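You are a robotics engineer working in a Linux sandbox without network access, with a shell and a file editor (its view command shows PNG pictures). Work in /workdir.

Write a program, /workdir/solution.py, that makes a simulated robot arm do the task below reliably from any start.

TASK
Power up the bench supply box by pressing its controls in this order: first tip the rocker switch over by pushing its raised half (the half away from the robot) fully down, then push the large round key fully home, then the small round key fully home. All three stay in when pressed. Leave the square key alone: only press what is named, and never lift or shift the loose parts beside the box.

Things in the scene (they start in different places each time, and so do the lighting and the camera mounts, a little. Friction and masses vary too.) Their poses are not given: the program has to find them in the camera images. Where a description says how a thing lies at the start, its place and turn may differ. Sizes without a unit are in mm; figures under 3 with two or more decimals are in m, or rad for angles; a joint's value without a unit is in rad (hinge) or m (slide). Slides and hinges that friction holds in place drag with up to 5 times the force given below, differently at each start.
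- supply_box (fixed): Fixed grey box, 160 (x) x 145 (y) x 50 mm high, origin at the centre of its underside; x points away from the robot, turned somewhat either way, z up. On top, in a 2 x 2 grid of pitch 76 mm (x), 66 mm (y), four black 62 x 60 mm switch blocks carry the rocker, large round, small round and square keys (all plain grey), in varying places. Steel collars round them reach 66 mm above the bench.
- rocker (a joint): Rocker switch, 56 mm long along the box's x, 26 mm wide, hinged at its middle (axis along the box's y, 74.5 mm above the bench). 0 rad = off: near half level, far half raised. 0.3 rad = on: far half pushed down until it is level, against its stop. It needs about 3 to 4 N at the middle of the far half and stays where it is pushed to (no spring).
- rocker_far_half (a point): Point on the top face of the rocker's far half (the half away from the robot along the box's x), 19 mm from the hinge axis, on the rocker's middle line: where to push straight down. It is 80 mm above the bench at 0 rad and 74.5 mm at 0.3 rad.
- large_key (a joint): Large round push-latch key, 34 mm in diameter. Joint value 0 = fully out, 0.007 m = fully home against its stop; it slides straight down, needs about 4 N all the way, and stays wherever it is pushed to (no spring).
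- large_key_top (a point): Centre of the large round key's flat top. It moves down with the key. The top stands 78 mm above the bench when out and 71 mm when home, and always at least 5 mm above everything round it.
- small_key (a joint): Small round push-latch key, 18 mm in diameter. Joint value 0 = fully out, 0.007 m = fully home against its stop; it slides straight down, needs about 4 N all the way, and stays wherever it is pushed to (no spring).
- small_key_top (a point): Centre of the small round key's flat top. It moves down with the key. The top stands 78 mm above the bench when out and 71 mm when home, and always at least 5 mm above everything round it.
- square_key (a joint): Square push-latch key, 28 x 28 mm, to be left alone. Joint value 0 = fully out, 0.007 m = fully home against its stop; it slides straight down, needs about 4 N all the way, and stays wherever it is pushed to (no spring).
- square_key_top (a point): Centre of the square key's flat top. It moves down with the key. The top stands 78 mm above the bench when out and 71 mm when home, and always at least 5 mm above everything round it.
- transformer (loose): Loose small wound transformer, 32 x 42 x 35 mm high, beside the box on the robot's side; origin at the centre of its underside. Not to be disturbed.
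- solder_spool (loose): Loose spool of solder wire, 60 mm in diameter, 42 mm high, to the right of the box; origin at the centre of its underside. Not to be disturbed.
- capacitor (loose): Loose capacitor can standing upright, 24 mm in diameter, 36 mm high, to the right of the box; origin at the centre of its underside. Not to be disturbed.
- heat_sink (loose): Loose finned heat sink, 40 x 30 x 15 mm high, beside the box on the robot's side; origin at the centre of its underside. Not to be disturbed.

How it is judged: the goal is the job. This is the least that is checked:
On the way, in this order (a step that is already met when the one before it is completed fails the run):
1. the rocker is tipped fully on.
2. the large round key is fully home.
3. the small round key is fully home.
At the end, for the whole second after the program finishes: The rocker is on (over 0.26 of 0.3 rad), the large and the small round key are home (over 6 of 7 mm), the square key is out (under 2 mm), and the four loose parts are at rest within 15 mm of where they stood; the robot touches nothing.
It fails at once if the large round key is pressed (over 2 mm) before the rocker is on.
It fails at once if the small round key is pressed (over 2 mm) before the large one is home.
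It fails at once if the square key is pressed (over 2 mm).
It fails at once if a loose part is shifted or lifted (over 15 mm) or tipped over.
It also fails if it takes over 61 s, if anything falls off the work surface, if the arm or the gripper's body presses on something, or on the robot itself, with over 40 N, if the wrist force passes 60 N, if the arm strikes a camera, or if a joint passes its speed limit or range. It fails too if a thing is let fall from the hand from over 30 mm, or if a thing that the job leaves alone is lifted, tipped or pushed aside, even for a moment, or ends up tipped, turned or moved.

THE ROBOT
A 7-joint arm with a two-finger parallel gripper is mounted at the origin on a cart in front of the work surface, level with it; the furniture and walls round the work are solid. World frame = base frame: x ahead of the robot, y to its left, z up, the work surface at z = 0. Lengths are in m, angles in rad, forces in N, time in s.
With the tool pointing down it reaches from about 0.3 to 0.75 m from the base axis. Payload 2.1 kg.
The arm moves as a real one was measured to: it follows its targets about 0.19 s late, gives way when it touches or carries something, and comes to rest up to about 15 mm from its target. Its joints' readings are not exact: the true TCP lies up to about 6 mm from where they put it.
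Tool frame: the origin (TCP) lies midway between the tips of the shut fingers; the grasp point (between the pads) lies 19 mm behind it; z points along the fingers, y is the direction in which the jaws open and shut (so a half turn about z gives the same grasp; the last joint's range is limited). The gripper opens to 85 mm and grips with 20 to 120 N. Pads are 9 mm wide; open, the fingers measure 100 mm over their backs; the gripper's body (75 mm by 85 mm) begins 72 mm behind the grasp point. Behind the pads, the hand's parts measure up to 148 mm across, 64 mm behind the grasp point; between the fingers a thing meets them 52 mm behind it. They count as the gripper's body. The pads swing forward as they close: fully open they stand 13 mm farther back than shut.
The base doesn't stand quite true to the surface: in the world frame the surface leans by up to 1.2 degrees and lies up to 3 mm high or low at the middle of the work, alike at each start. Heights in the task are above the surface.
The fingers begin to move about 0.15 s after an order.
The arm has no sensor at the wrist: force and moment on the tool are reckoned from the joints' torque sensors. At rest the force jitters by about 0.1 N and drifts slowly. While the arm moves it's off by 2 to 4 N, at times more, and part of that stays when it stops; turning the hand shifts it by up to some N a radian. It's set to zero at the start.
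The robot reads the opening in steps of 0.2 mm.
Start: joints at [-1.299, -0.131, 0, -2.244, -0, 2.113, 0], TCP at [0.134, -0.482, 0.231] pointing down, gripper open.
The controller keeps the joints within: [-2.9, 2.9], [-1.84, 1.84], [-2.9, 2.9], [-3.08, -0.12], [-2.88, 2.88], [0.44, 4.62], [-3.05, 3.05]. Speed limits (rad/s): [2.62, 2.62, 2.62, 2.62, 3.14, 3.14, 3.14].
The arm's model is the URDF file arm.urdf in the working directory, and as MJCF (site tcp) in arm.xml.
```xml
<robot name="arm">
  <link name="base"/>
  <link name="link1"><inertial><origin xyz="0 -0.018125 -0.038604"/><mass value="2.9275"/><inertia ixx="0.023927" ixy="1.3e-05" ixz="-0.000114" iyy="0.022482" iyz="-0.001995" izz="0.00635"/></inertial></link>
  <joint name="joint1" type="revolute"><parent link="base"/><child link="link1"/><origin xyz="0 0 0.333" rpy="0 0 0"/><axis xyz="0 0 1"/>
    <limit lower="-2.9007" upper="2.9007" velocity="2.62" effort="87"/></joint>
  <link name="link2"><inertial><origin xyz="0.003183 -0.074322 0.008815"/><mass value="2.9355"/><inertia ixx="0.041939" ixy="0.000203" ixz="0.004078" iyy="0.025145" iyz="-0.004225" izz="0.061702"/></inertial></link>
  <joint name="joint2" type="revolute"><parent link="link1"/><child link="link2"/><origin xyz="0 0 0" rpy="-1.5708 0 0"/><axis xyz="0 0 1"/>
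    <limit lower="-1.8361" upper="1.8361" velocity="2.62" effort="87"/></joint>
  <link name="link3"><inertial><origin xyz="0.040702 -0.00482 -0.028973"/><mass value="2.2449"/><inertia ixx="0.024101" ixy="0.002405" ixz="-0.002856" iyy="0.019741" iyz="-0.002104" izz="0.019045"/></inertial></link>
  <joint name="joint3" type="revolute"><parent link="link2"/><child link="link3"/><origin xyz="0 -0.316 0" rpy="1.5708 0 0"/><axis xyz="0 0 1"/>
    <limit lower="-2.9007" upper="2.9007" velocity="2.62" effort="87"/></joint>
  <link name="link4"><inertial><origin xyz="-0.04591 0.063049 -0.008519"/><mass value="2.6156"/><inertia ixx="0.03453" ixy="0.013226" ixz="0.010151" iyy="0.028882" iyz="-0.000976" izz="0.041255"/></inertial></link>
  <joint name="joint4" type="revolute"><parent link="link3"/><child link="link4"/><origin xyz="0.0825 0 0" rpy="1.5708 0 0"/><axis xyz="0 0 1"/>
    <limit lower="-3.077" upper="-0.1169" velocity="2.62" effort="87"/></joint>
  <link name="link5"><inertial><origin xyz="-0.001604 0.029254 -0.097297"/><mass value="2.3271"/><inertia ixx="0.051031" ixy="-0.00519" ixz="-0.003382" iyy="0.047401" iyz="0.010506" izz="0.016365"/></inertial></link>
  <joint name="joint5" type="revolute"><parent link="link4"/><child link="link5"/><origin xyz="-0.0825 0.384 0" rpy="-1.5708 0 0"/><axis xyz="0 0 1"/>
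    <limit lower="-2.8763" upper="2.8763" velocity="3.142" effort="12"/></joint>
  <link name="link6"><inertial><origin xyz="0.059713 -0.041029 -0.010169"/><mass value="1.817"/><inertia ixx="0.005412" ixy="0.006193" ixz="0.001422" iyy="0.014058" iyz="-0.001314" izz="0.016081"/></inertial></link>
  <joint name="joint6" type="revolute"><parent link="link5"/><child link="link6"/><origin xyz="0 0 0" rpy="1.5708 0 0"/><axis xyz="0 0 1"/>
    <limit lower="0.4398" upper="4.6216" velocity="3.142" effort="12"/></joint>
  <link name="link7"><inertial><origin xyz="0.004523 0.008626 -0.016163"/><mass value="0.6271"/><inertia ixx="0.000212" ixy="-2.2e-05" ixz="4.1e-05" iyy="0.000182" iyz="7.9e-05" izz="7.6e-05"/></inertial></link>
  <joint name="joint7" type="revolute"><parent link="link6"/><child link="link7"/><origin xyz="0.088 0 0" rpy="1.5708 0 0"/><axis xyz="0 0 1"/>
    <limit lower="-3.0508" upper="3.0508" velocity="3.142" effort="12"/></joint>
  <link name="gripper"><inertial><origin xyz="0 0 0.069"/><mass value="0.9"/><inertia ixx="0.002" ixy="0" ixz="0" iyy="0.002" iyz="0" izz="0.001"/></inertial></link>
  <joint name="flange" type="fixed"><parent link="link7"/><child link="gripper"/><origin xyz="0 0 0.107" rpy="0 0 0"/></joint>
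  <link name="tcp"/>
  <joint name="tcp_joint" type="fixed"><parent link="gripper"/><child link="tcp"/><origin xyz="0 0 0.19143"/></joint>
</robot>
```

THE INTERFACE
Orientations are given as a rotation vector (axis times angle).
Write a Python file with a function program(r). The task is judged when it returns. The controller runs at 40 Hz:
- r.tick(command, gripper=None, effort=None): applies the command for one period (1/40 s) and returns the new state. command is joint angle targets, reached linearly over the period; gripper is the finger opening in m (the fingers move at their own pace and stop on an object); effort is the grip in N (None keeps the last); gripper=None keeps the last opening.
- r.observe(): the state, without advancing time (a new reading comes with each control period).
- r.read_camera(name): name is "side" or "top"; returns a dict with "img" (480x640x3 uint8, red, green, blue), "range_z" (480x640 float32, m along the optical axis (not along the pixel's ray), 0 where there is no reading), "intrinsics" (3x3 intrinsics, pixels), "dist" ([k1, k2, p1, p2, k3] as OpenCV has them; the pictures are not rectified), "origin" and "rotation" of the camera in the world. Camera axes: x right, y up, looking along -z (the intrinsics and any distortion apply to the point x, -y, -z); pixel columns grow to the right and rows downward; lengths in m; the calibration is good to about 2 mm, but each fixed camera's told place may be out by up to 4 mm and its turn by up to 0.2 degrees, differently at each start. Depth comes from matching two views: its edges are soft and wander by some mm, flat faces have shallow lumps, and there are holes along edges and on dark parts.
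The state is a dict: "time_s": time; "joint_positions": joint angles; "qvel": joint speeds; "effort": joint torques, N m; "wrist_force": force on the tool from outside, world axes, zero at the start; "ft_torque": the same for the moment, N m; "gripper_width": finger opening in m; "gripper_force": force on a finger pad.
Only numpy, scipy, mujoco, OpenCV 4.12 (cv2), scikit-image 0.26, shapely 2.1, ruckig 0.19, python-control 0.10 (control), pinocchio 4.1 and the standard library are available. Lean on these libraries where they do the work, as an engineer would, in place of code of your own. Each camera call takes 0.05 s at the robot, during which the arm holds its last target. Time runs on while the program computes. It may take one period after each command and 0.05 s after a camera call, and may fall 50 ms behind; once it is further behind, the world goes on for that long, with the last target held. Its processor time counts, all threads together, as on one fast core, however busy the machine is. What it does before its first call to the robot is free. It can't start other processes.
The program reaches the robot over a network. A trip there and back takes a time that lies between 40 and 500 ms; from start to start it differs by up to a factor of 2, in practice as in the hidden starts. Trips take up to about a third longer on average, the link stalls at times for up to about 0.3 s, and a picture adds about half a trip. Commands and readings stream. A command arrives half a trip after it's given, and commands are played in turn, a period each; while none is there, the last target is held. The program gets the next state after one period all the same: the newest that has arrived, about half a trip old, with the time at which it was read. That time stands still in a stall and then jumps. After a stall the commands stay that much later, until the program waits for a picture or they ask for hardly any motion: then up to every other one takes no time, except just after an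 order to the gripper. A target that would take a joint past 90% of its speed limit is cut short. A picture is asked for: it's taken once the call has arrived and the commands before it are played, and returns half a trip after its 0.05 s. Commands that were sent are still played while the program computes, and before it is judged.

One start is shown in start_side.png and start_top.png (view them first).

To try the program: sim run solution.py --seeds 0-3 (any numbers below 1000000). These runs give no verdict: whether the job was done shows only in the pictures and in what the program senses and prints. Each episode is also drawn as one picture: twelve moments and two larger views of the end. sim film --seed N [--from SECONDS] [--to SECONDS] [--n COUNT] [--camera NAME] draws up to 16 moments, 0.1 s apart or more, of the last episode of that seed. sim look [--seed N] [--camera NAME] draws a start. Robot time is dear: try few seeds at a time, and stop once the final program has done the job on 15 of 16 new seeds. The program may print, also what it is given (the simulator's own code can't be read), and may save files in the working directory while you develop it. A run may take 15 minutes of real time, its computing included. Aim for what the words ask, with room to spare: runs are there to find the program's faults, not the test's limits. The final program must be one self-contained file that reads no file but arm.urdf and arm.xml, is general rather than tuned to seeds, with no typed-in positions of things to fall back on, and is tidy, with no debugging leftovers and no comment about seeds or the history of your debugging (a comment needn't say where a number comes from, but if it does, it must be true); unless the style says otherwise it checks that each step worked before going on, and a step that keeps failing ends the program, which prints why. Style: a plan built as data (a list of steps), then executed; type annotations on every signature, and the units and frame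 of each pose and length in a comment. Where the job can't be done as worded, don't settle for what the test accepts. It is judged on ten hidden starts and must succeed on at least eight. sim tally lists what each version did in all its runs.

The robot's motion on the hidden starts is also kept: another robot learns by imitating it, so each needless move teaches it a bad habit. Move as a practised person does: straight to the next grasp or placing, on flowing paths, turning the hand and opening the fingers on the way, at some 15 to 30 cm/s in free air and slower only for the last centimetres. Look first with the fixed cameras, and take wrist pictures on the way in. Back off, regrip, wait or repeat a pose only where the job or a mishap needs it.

View /workdir/start_side.png

View /workdir/start_top.png

```bash
cd /workdir; ls -la; cat arm.xml; sim --help; sim run --help; sim look --help; nproc
```

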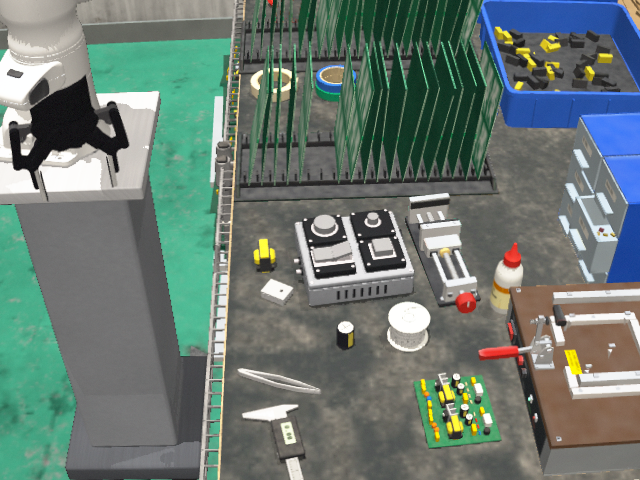

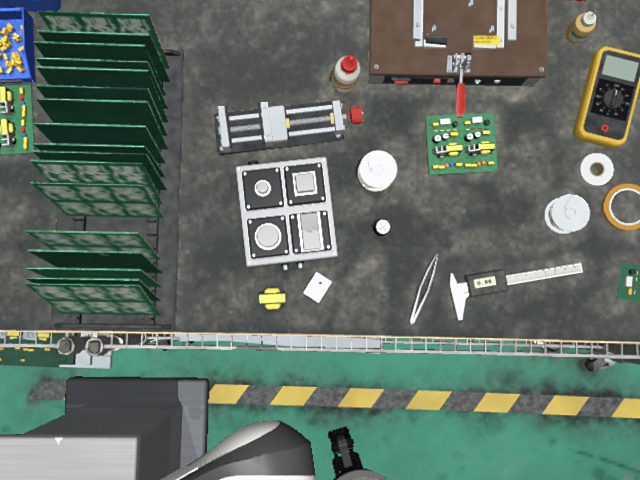

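```text
total 968
drwxr-xr-x  3 agent agent   4096 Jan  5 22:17 .
drwxr-xr-x 23 root  root    4096 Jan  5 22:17 ..
-rw-r--r--  1 agent agent   3549 Jan  1  1970 arm.urdf
-rw-r--r--  1 agent agent   2519 Jan  1  1970 arm.xml
drwxr-xr-x  2 agent agent   4096 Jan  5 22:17 pics
-rw-r--r--  1 agent agent 487534 Jan  1  1970 start_side.png
-rw-r--r--  1 agent agent 478073 Jan  1  1970 start_top.png
<mujoco model="arm">
  <compiler angle="radian" eulerseq="XYZ"/>
  <worldbody>
    <body name="link1" pos="0 0 0.333" euler="0 0 0">
      <joint name="joint1" axis="0 0 1" range="-2.9007 2.9007" armature="0.175"/>
      <inertial pos="0 -0.018125 -0.038604" mass="2.9275" fullinertia="0.023927 0.022482 0.00635 1.3e-05 -0.000114 -0.001995"/>
      <body name="link2" pos="0 0 0" euler="-1.5708 0 0">
        <joint name="joint2" axis="0 0 1" range="-1.8361 1.8361" armature="0.14"/>
        <inertial pos="0.003183 -0.074322 0.008815" mass="2.9355" fullinertia="0.041939 0.025145 0.061702 0.000203 0.004078 -0.004225"/>
        <body name="link3" pos="0 -0.316 0" euler="1.5708 0 0">
          <joint name="joint3" axis="0 0 1" range="-2.9007 2.9007" armature="0.111"/>
          <inertial pos="0.040702 -0.00482 -0.028973" mass="2.2449" fullinertia="0.024101 0.019741 0.019045 0.002405 -0.002856 -0.002104"/>
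          <body name="link4" pos="0.0825 0 0" euler="1.5708 0 0">
            <joint name="joint4" axis="0 0 1" range="-3.077 -0.1169" armature="0.136"/>
            <inertial pos="-0.04591 0.063049 -0.008519" mass="2.6156" fullinertia="0.03453 0.028882 0.041255 0.013226 0.010151 -0.000976"/>
            <body name="link5" pos="-0.0825 0.384 0" euler="-1.5708 0 0">
              <joint name="joint5" axis="0 0 1" range="-2.8763 2.8763" armature="0.0451"/>
              <inertial pos="-0.001604 0.029254 -0.097297" mass="2.3271" fullinertia="0.051031 0.047401 0.016365 -0.00519 -0.003382 0.010506"/>
              <body name="link6" pos="0 0 0" euler="1.5708 0 0">
                <joint name="joint6" axis="0 0 1" range="0.4398 4.6216" armature="0.0313"/>
                <inertial pos="0.059713 -0.041029 -0.010169" mass="1.817" fullinertia="0.005412 0.014058 0.016081 0.006193 0.001422 -0.001314"/>
                <body name="link7" pos="0.088 0 0" euler="1.5708 0 0">
                  <joint name="joint7" axis="0 0 1" range="-3.0508 3.0508" armature="0.0281"/>
                  <inertial pos="0.004523 0.008626 -0.016163" mass="0.6271" fullinertia="0.000212 0.000182 7.6e-05 -2.2e-05 4.1e-05 7.9e-05"/>
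                  <body name="gripper" pos="0 0 0.107" euler="0 0 0">
                    <inertial pos="0 0 0.069" mass="0.9" diaginertia="0.002 0.002 0.001"/>
                    <site name="tcp" pos="0 0 0.19143"/>
                  </body>
                </body>
              </body>
            </body>
          </body>
        </body>
      </body>
    </body>
  </worldbody>
</mujoco>usage: sim [-h] {run,look,film,tally} ...

positional arguments:
  {run,look,film,tally}

options:
  -h, --help            show this help message and exit
usage: sim run [-h] [--seeds SEEDS] [--film] program

positional arguments:
  program

options:
  -h, --help     show this help message and exit
  --seeds SEEDS
  --film
usage: sim look [-h] [--seed SEED] [--camera CAMERA]

options:
  -h, --help       show this help message and exit
  --seed SEED
  --camera CAMERA
4
```

```bash
cd /workdir; mkdir -p data; cat > cap.py <<'E'
import numpy as np, pickle, time
def program(r):
    s=r.observe(); out={'s':s}
    for n in ['top','side']:
        out[n]=r.read_camera(n); print(n,r.observe()['time_s'])
    out['top2']=r.read_camera('top')
    pickle.dump(out,open('data/cap_%d.pkl'%int(abs(out['top']['origin'][0])*1e7),'wb'))
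    print(int(abs(out['top']['origin'][0])*1e7))
E
sim run cap.py --seeds 0-7; ls data pics; python -c "
import pickle,glob
d=pickle.load(open(glob.glob('data/*')[0],'rb'));print(d['s'])
for n in ['top','side']: print({k:v for k,v in d[n].items() if k not in('img','range_z')})"
```

```text
seed 0: ran (2.03 s)
  peaks (forces smoothed over 0.04 s; joint_speed as a share of its limit): {'wrist_N': 0.04, 'joint_speed': 0.0}
  printed:
    top 0.175
    side 0.425
    3632918
seed 1: ran (2.02 s)
  peaks (forces smoothed over 0.04 s; joint_speed as a share of its limit): {'wrist_N': 0.04, 'joint_speed': 0.0}
  printed:
    top 0.1833
    side 0.425
    3655352
seed 2: ran (1.85 s)
  peaks (forces smoothed over 0.04 s; joint_speed as a share of its limit): {'wrist_N': 0.04, 'joint_speed': 0.0}
  printed:
    top 0.1417
    side 0.325
    3501137
seed 3: ran (2.12 s)
  peaks (forces smoothed over 0.04 s; joint_speed as a share of its limit): {'wrist_N': 0.04, 'joint_speed': 0.0}
  printed:
    top 0.2
    side 0.4667
    3655862
seed 4: ran (2.05 s)
  peaks (forces smoothed over 0.04 s; joint_speed as a share of its limit): {'wrist_N': 0.04, 'joint_speed': 0.0}
  printed:
    top 0.1833
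    side 0.4333
    3673095
seed 5: ran (2.17 s)
  peaks (forces smoothed over 0.04 s; joint_speed as a share of its limit): {'wrist_N': 0.04, 'joint_speed': 0.0}
  printed:
    top 0.2167
    side 0.5
    3411663
seed 6: ran (2.07 s)
  peaks (forces smoothed over 0.04 s; joint_speed as a share of its limit): {'wrist_N': 0.04, 'joint_speed': 0.0}
  printed:
    top 0.1917
    side 0.4417
    3498297
seed 7: ran (1.9 s)
  peaks (forces smoothed over 0.04 s; joint_speed as a share of its limit): {'wrist_N': 0.04, 'joint_speed': 0.0}
  printed:
    top 0.15
    side 0.35
    3673494
8 run
data:
cap_3411663.pkl
cap_3498297.pkl
cap_3501137.pkl
cap_3632918.pkl
cap_3655352.pkl
cap_3655862.pkl
cap_3673095.pkl
cap_3673494.pkl

pics:
{'time_s': 0.0, 'joint_positions': array([-1.29900317e+00, -1.32414415e-01,  2.27482645e-05, -2.24334036e+00,
       -1.64631304e-07,  2.11273484e+00,  6.07026188e-06]), 'qvel': array([-0.002005  , -0.00038281, -0.00142333, -0.00027489,  0.00088652,
        0.00248597,  0.00045826]), 'effort': array([ 9.38958725e-02, -2.62390403e+01,  1.33632218e-02,  2.29154693e+01,
        6.85509956e-01,  2.30408156e+00, -3.24746609e-02]), 'wrist_force': array([0., 0., 0.]), 'ft_torque': array([-0.0026872 , -0.00173818, -0.00404198]), 'gripper_force': 0.0, 'gripper_width': 0.085344}
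{'intrinsics': array([[849.84229935,   0.        , 311.53313711],
       [  0.        , 849.84229935, 230.96368581],
       [  0.        ,   0.        ,   1.        ]]), 'dist': array([0.10730177, 0.        , 0.        , 0.        , 0.        ]), 'origin': array([ 0.36329189, -0.38886623,  1.38795237]), 'rotation': array([ 0.05460115, -0.06790677, -1.56547041])}
{'intrinsics': array([[882.93903256,   0.        , 311.81973668],
       [  0.        , 882.93903256, 248.3721373 ],
       [  0.        ,   0.        ,   1.        ]]), 'dist': array([-0.19613423,  0.        ,  0.        ,  0.        ,  0.        ]), 'origin': array([ 0.41070892, -1.39006866,  0.96064274]), 'rotation': array([ 0.83090073, -0.00558902, -0.05949261])}
```

```bash
cd /workdir; i=0; for k in 3632918 3655352 3501137 3655862 3673095 3411663 3498297 3673494; do mv data/cap_$k.pkl data/s$i.pkl; i=$((i+1)); done
cat > v.py <<'E'
import pickle,numpy as np,cv2
from scipy.spatial.transform import Rotation as R
def cloud(c):
    v,u=np.mgrid[:480,:640]
    n=cv2.undistortPoints(np.stack([u,v],-1).reshape(-1,1,2).astype(float),c['intrinsics'],c['dist']).reshape(480,640,2)
    z=c['range_z']
    p=np.stack([n[...,0]*z,-n[...,1]*z,-z],-1)
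    return p@R.from_rotvec(c['rotation']).as_matrix().T+c['origin']
if __name__=='__main__':
  ims=[];ss=[]
  for i in range(8):
    d=pickle.load(open(f'data/s{i}.pkl','rb'))
    ims.append(d['top']['img'][...,::-1]);ss.append(d['side']['img'][...,::-1])
    if i==0:
        o=[]
        for n in['top','side']:
            P=cloud(d[n]);h=cv2.applyColorMap(np.clip((P[...,2]+.01)/.12*255,0,255).astype('u1'),cv2.COLORMAP_TURBO);h[d[n]['range_z']==0]=0;o.append(h)
        cv2.imwrite('pics/h.png',cv2.resize(np.hstack(o),None,fx=1.5,fy=1.5))
        print(cloud(d['top'])[212,287])
  cv2.imwrite('pics/all.png',np.vstack([np.hstack(ims[:3]),np.hstack(ims[3:6]),np.hstack(ims[6:]+ss[7:])]))
E
python v.py
```

View /workdir/pics/all.png

View /workdir/pics/h.png

```text
[ 0.49533824 -0.36159431  0.07489809]
```

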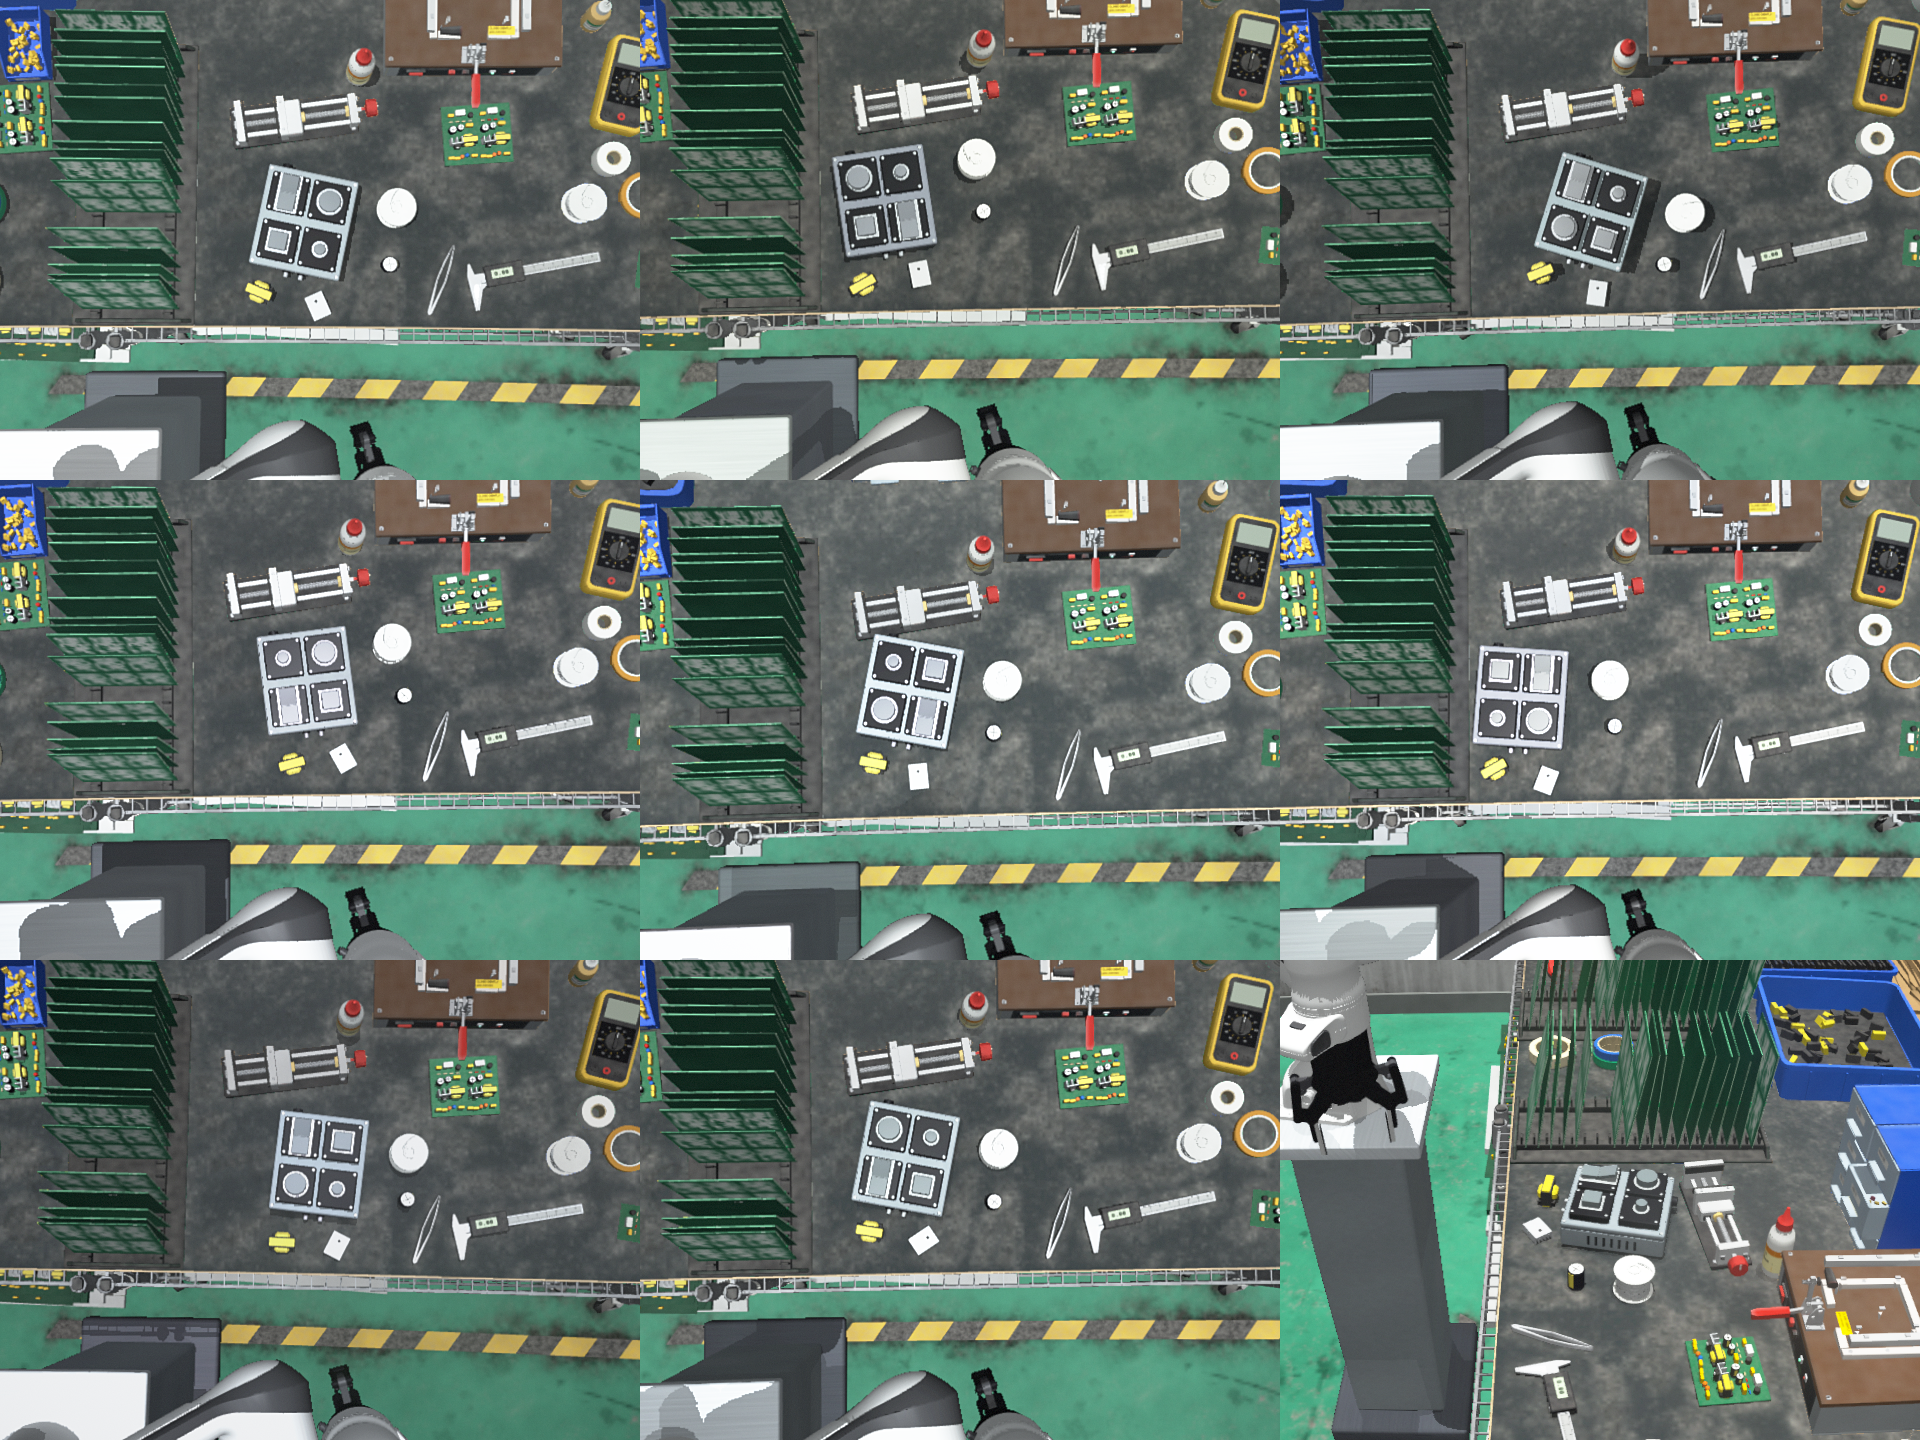

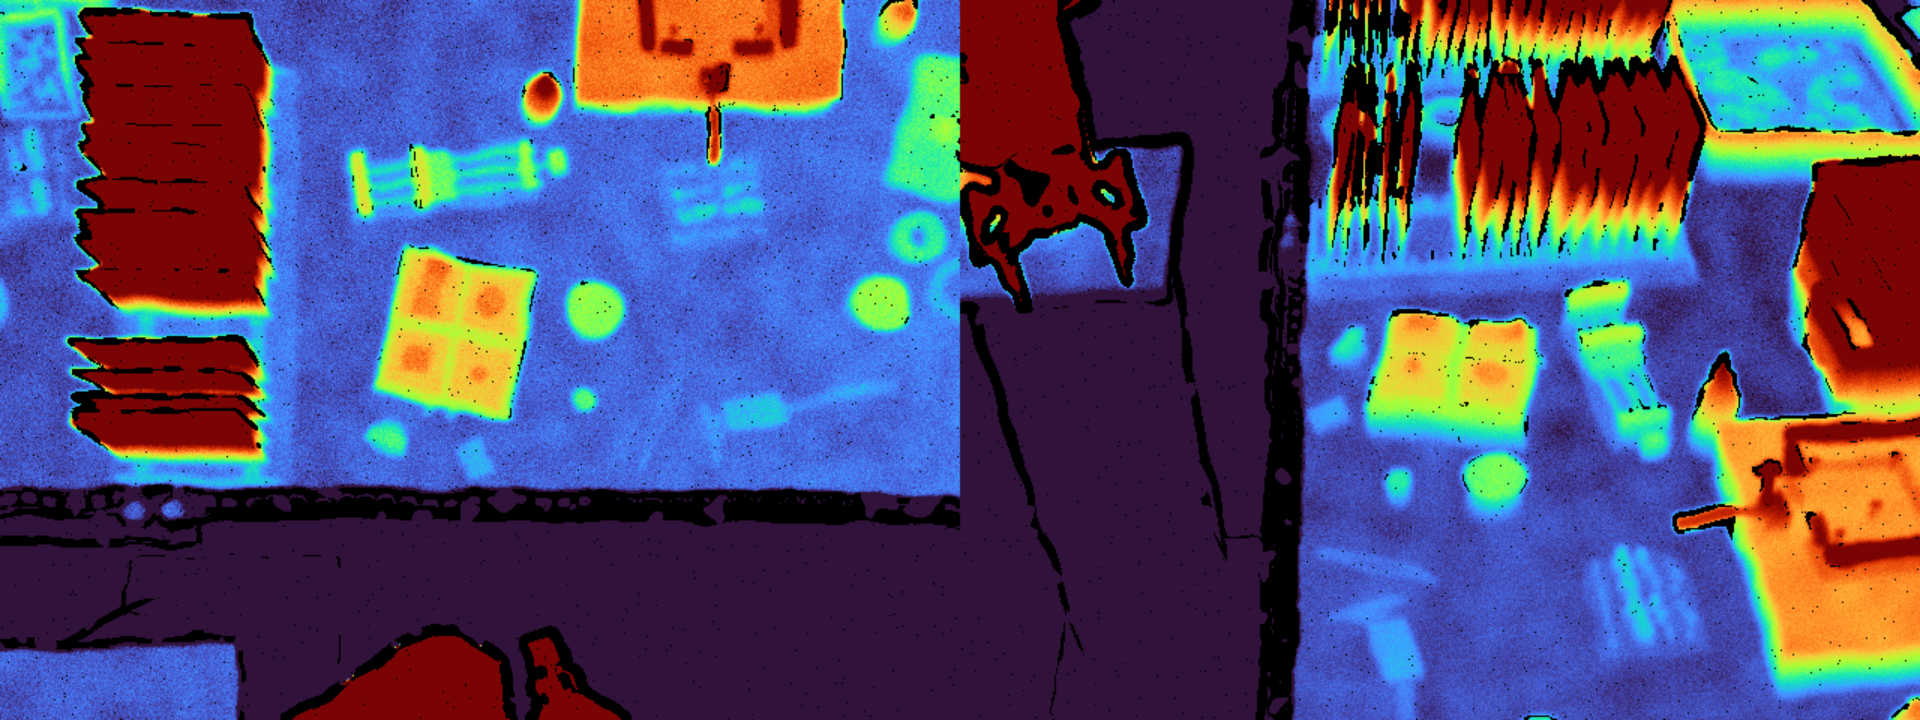

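```bash
cd /workdir; cat > v2.py <<'E'
from v import *
def proj(c,P):
    p=(P-c['origin'])@R.from_rotvec(c['rotation']).as_matrix()*[1,-1,-1]
    return cv2.projectPoints(p.reshape(-1,3),np.zeros(3),np.zeros(3),c['intrinsics'],c['dist'])[0].reshape(*P.shape[:-1],2)
rows=[]
for i in range(8):
    d=pickle.load(open(f'data/s{i}.pkl','rb'));row=[]
    for n in['top','top2','side']:
        P=cloud(d[n]);ok=(d[n]['range_z']>0)
        if n=='top':
            m=(ok&(P[...,2]>.045)&(P[...,2]<.1)).astype('u1');m=cv2.morphologyEx(m,cv2.MORPH_CLOSE,np.ones((3,3)));m=cv2.morphologyEx(m,cv2.MORPH_OPEN,np.ones((31,31)));m[:110]=0
            c=P[(m>0)&ok].mean(0)
            t=ok&(P[...,0]>.3)&(P[...,0]<.7)&(P[...,2]>.12)&(P[...,1]>-.35)
            print(i,c.round(3),'rack ymin,zmax',np.percentile(P[t][:,1],.5),np.percentile(P[t][:,2],99.5))
        Q=P[ok&(abs(P[...,2])<.025)&(np.linalg.norm(P[...,:2]-c[:2],axis=-1)<.3)]
        A=np.c_[Q[:,:2]-c[:2],np.ones(len(Q))];k=np.ones(len(Q),bool)
        for t in[.01,.006,.004,.004,.004]:
            w=np.linalg.lstsq(A[k],Q[k,2],rcond=None)[0];k=abs(A@w-Q[:,2])<t
        print('   ',n,np.degrees(w[:2]).round(2),(w[2]*1e3).round(1),np.std((A@w-Q[:,2])[k]).round(4))
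        if n!='top2':
            u,v=proj(d[n],c).astype(int)
            row.append(cv2.resize(d[n]['img'][v-70:v+70,u-75:u+75,::-1],None,fx=3,fy=3,interpolation=cv2.INTER_CUBIC))
    rows.append(np.hstack(row))
cv2.imwrite('pics/z.png',np.vstack([np.hstack(rows[i:i+2]) for i in range(0,8,2)]))
d=pickle.load(open(f'data/s0.pkl','rb'))
cv2.imwrite('pics/g.png',cv2.resize(d['side']['img'][:240,:200,::-1],None,fx=4,fy=4,interpolation=cv2.INTER_CUBIC))
E
python v2.py
```

View /workdir/pics/z.png

View /workdir/pics/g.png

```text
0 [ 0.481 -0.388  0.066] rack ymin,zmax -0.1885677242757449 0.20307568385653046
    top [-0.05 -0.26] 3.8 0.0021
    top2 [-0.12 -0.22] 4.0 0.0021
    side [-0.27  0.19] 0.5 0.0021
1 [ 0.486 -0.313  0.064] rack ymin,zmax -0.18468250285425192 0.2023213909417161
    top [-0.31  0.34] 2.7 0.0021
    top2 [-0.31  0.39] 2.5 0.0021
    side [-0.05  0.75] -0.6 0.002
2 [ 0.482 -0.413  0.067] rack ymin,zmax -0.1907811073879433 0.20476548394370173
    top [ 0.03 -0.25] 5.2 0.0021
    top2 [ 0.12 -0.29] 4.9 0.0021
    side [0.19 0.17] 3.0 0.002
3 [ 0.499 -0.406  0.061] rack ymin,zmax -0.1921273176878349 0.19840356397356942
    top [-0.19 -0.42] -1.2 0.0021
    top2 [-0.24 -0.38] -1.2 0.0021
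    side [ 0.23 -0.18] -3.4 0.0021
4 [ 0.507 -0.36   0.06 ] rack ymin,zmax -0.18843251952406112 0.19629471858610498
    top [-0.14 -0.06] -3.1 0.0021
    top2 [-0.13  0.03] -2.9 0.0021
    side [-0.36  0.28] 2.8 0.002
5 [ 0.484 -0.301  0.061] rack ymin,zmax -0.1883374858748971 0.19893902838613178
    top [-0.16  0.35] 0.8 0.0022
    top2 [-0.21  0.38] 0.5 0.0022
    side [-0.22  0.58] 7.1 0.002
6 [ 0.491 -0.432  0.068] rack ymin,zmax -0.18944969875402687 0.20517488811538676
    top [-0.08 -0.46] 5.9 0.0021
    top2 [-0.2  -0.41] 5.9 0.0021
    side [ 0.07 -0.29] 0.8 0.0021
7 [ 0.495 -0.364  0.067] rack ymin,zmax -0.18906067516921493 0.20470065276341606
    top [ 0.13 -0.06] 4.2 0.0021
    top2 [ 0.12 -0.06] 4.4 0.0021
    side [-0.32  0.29] 3.4 0.002
```

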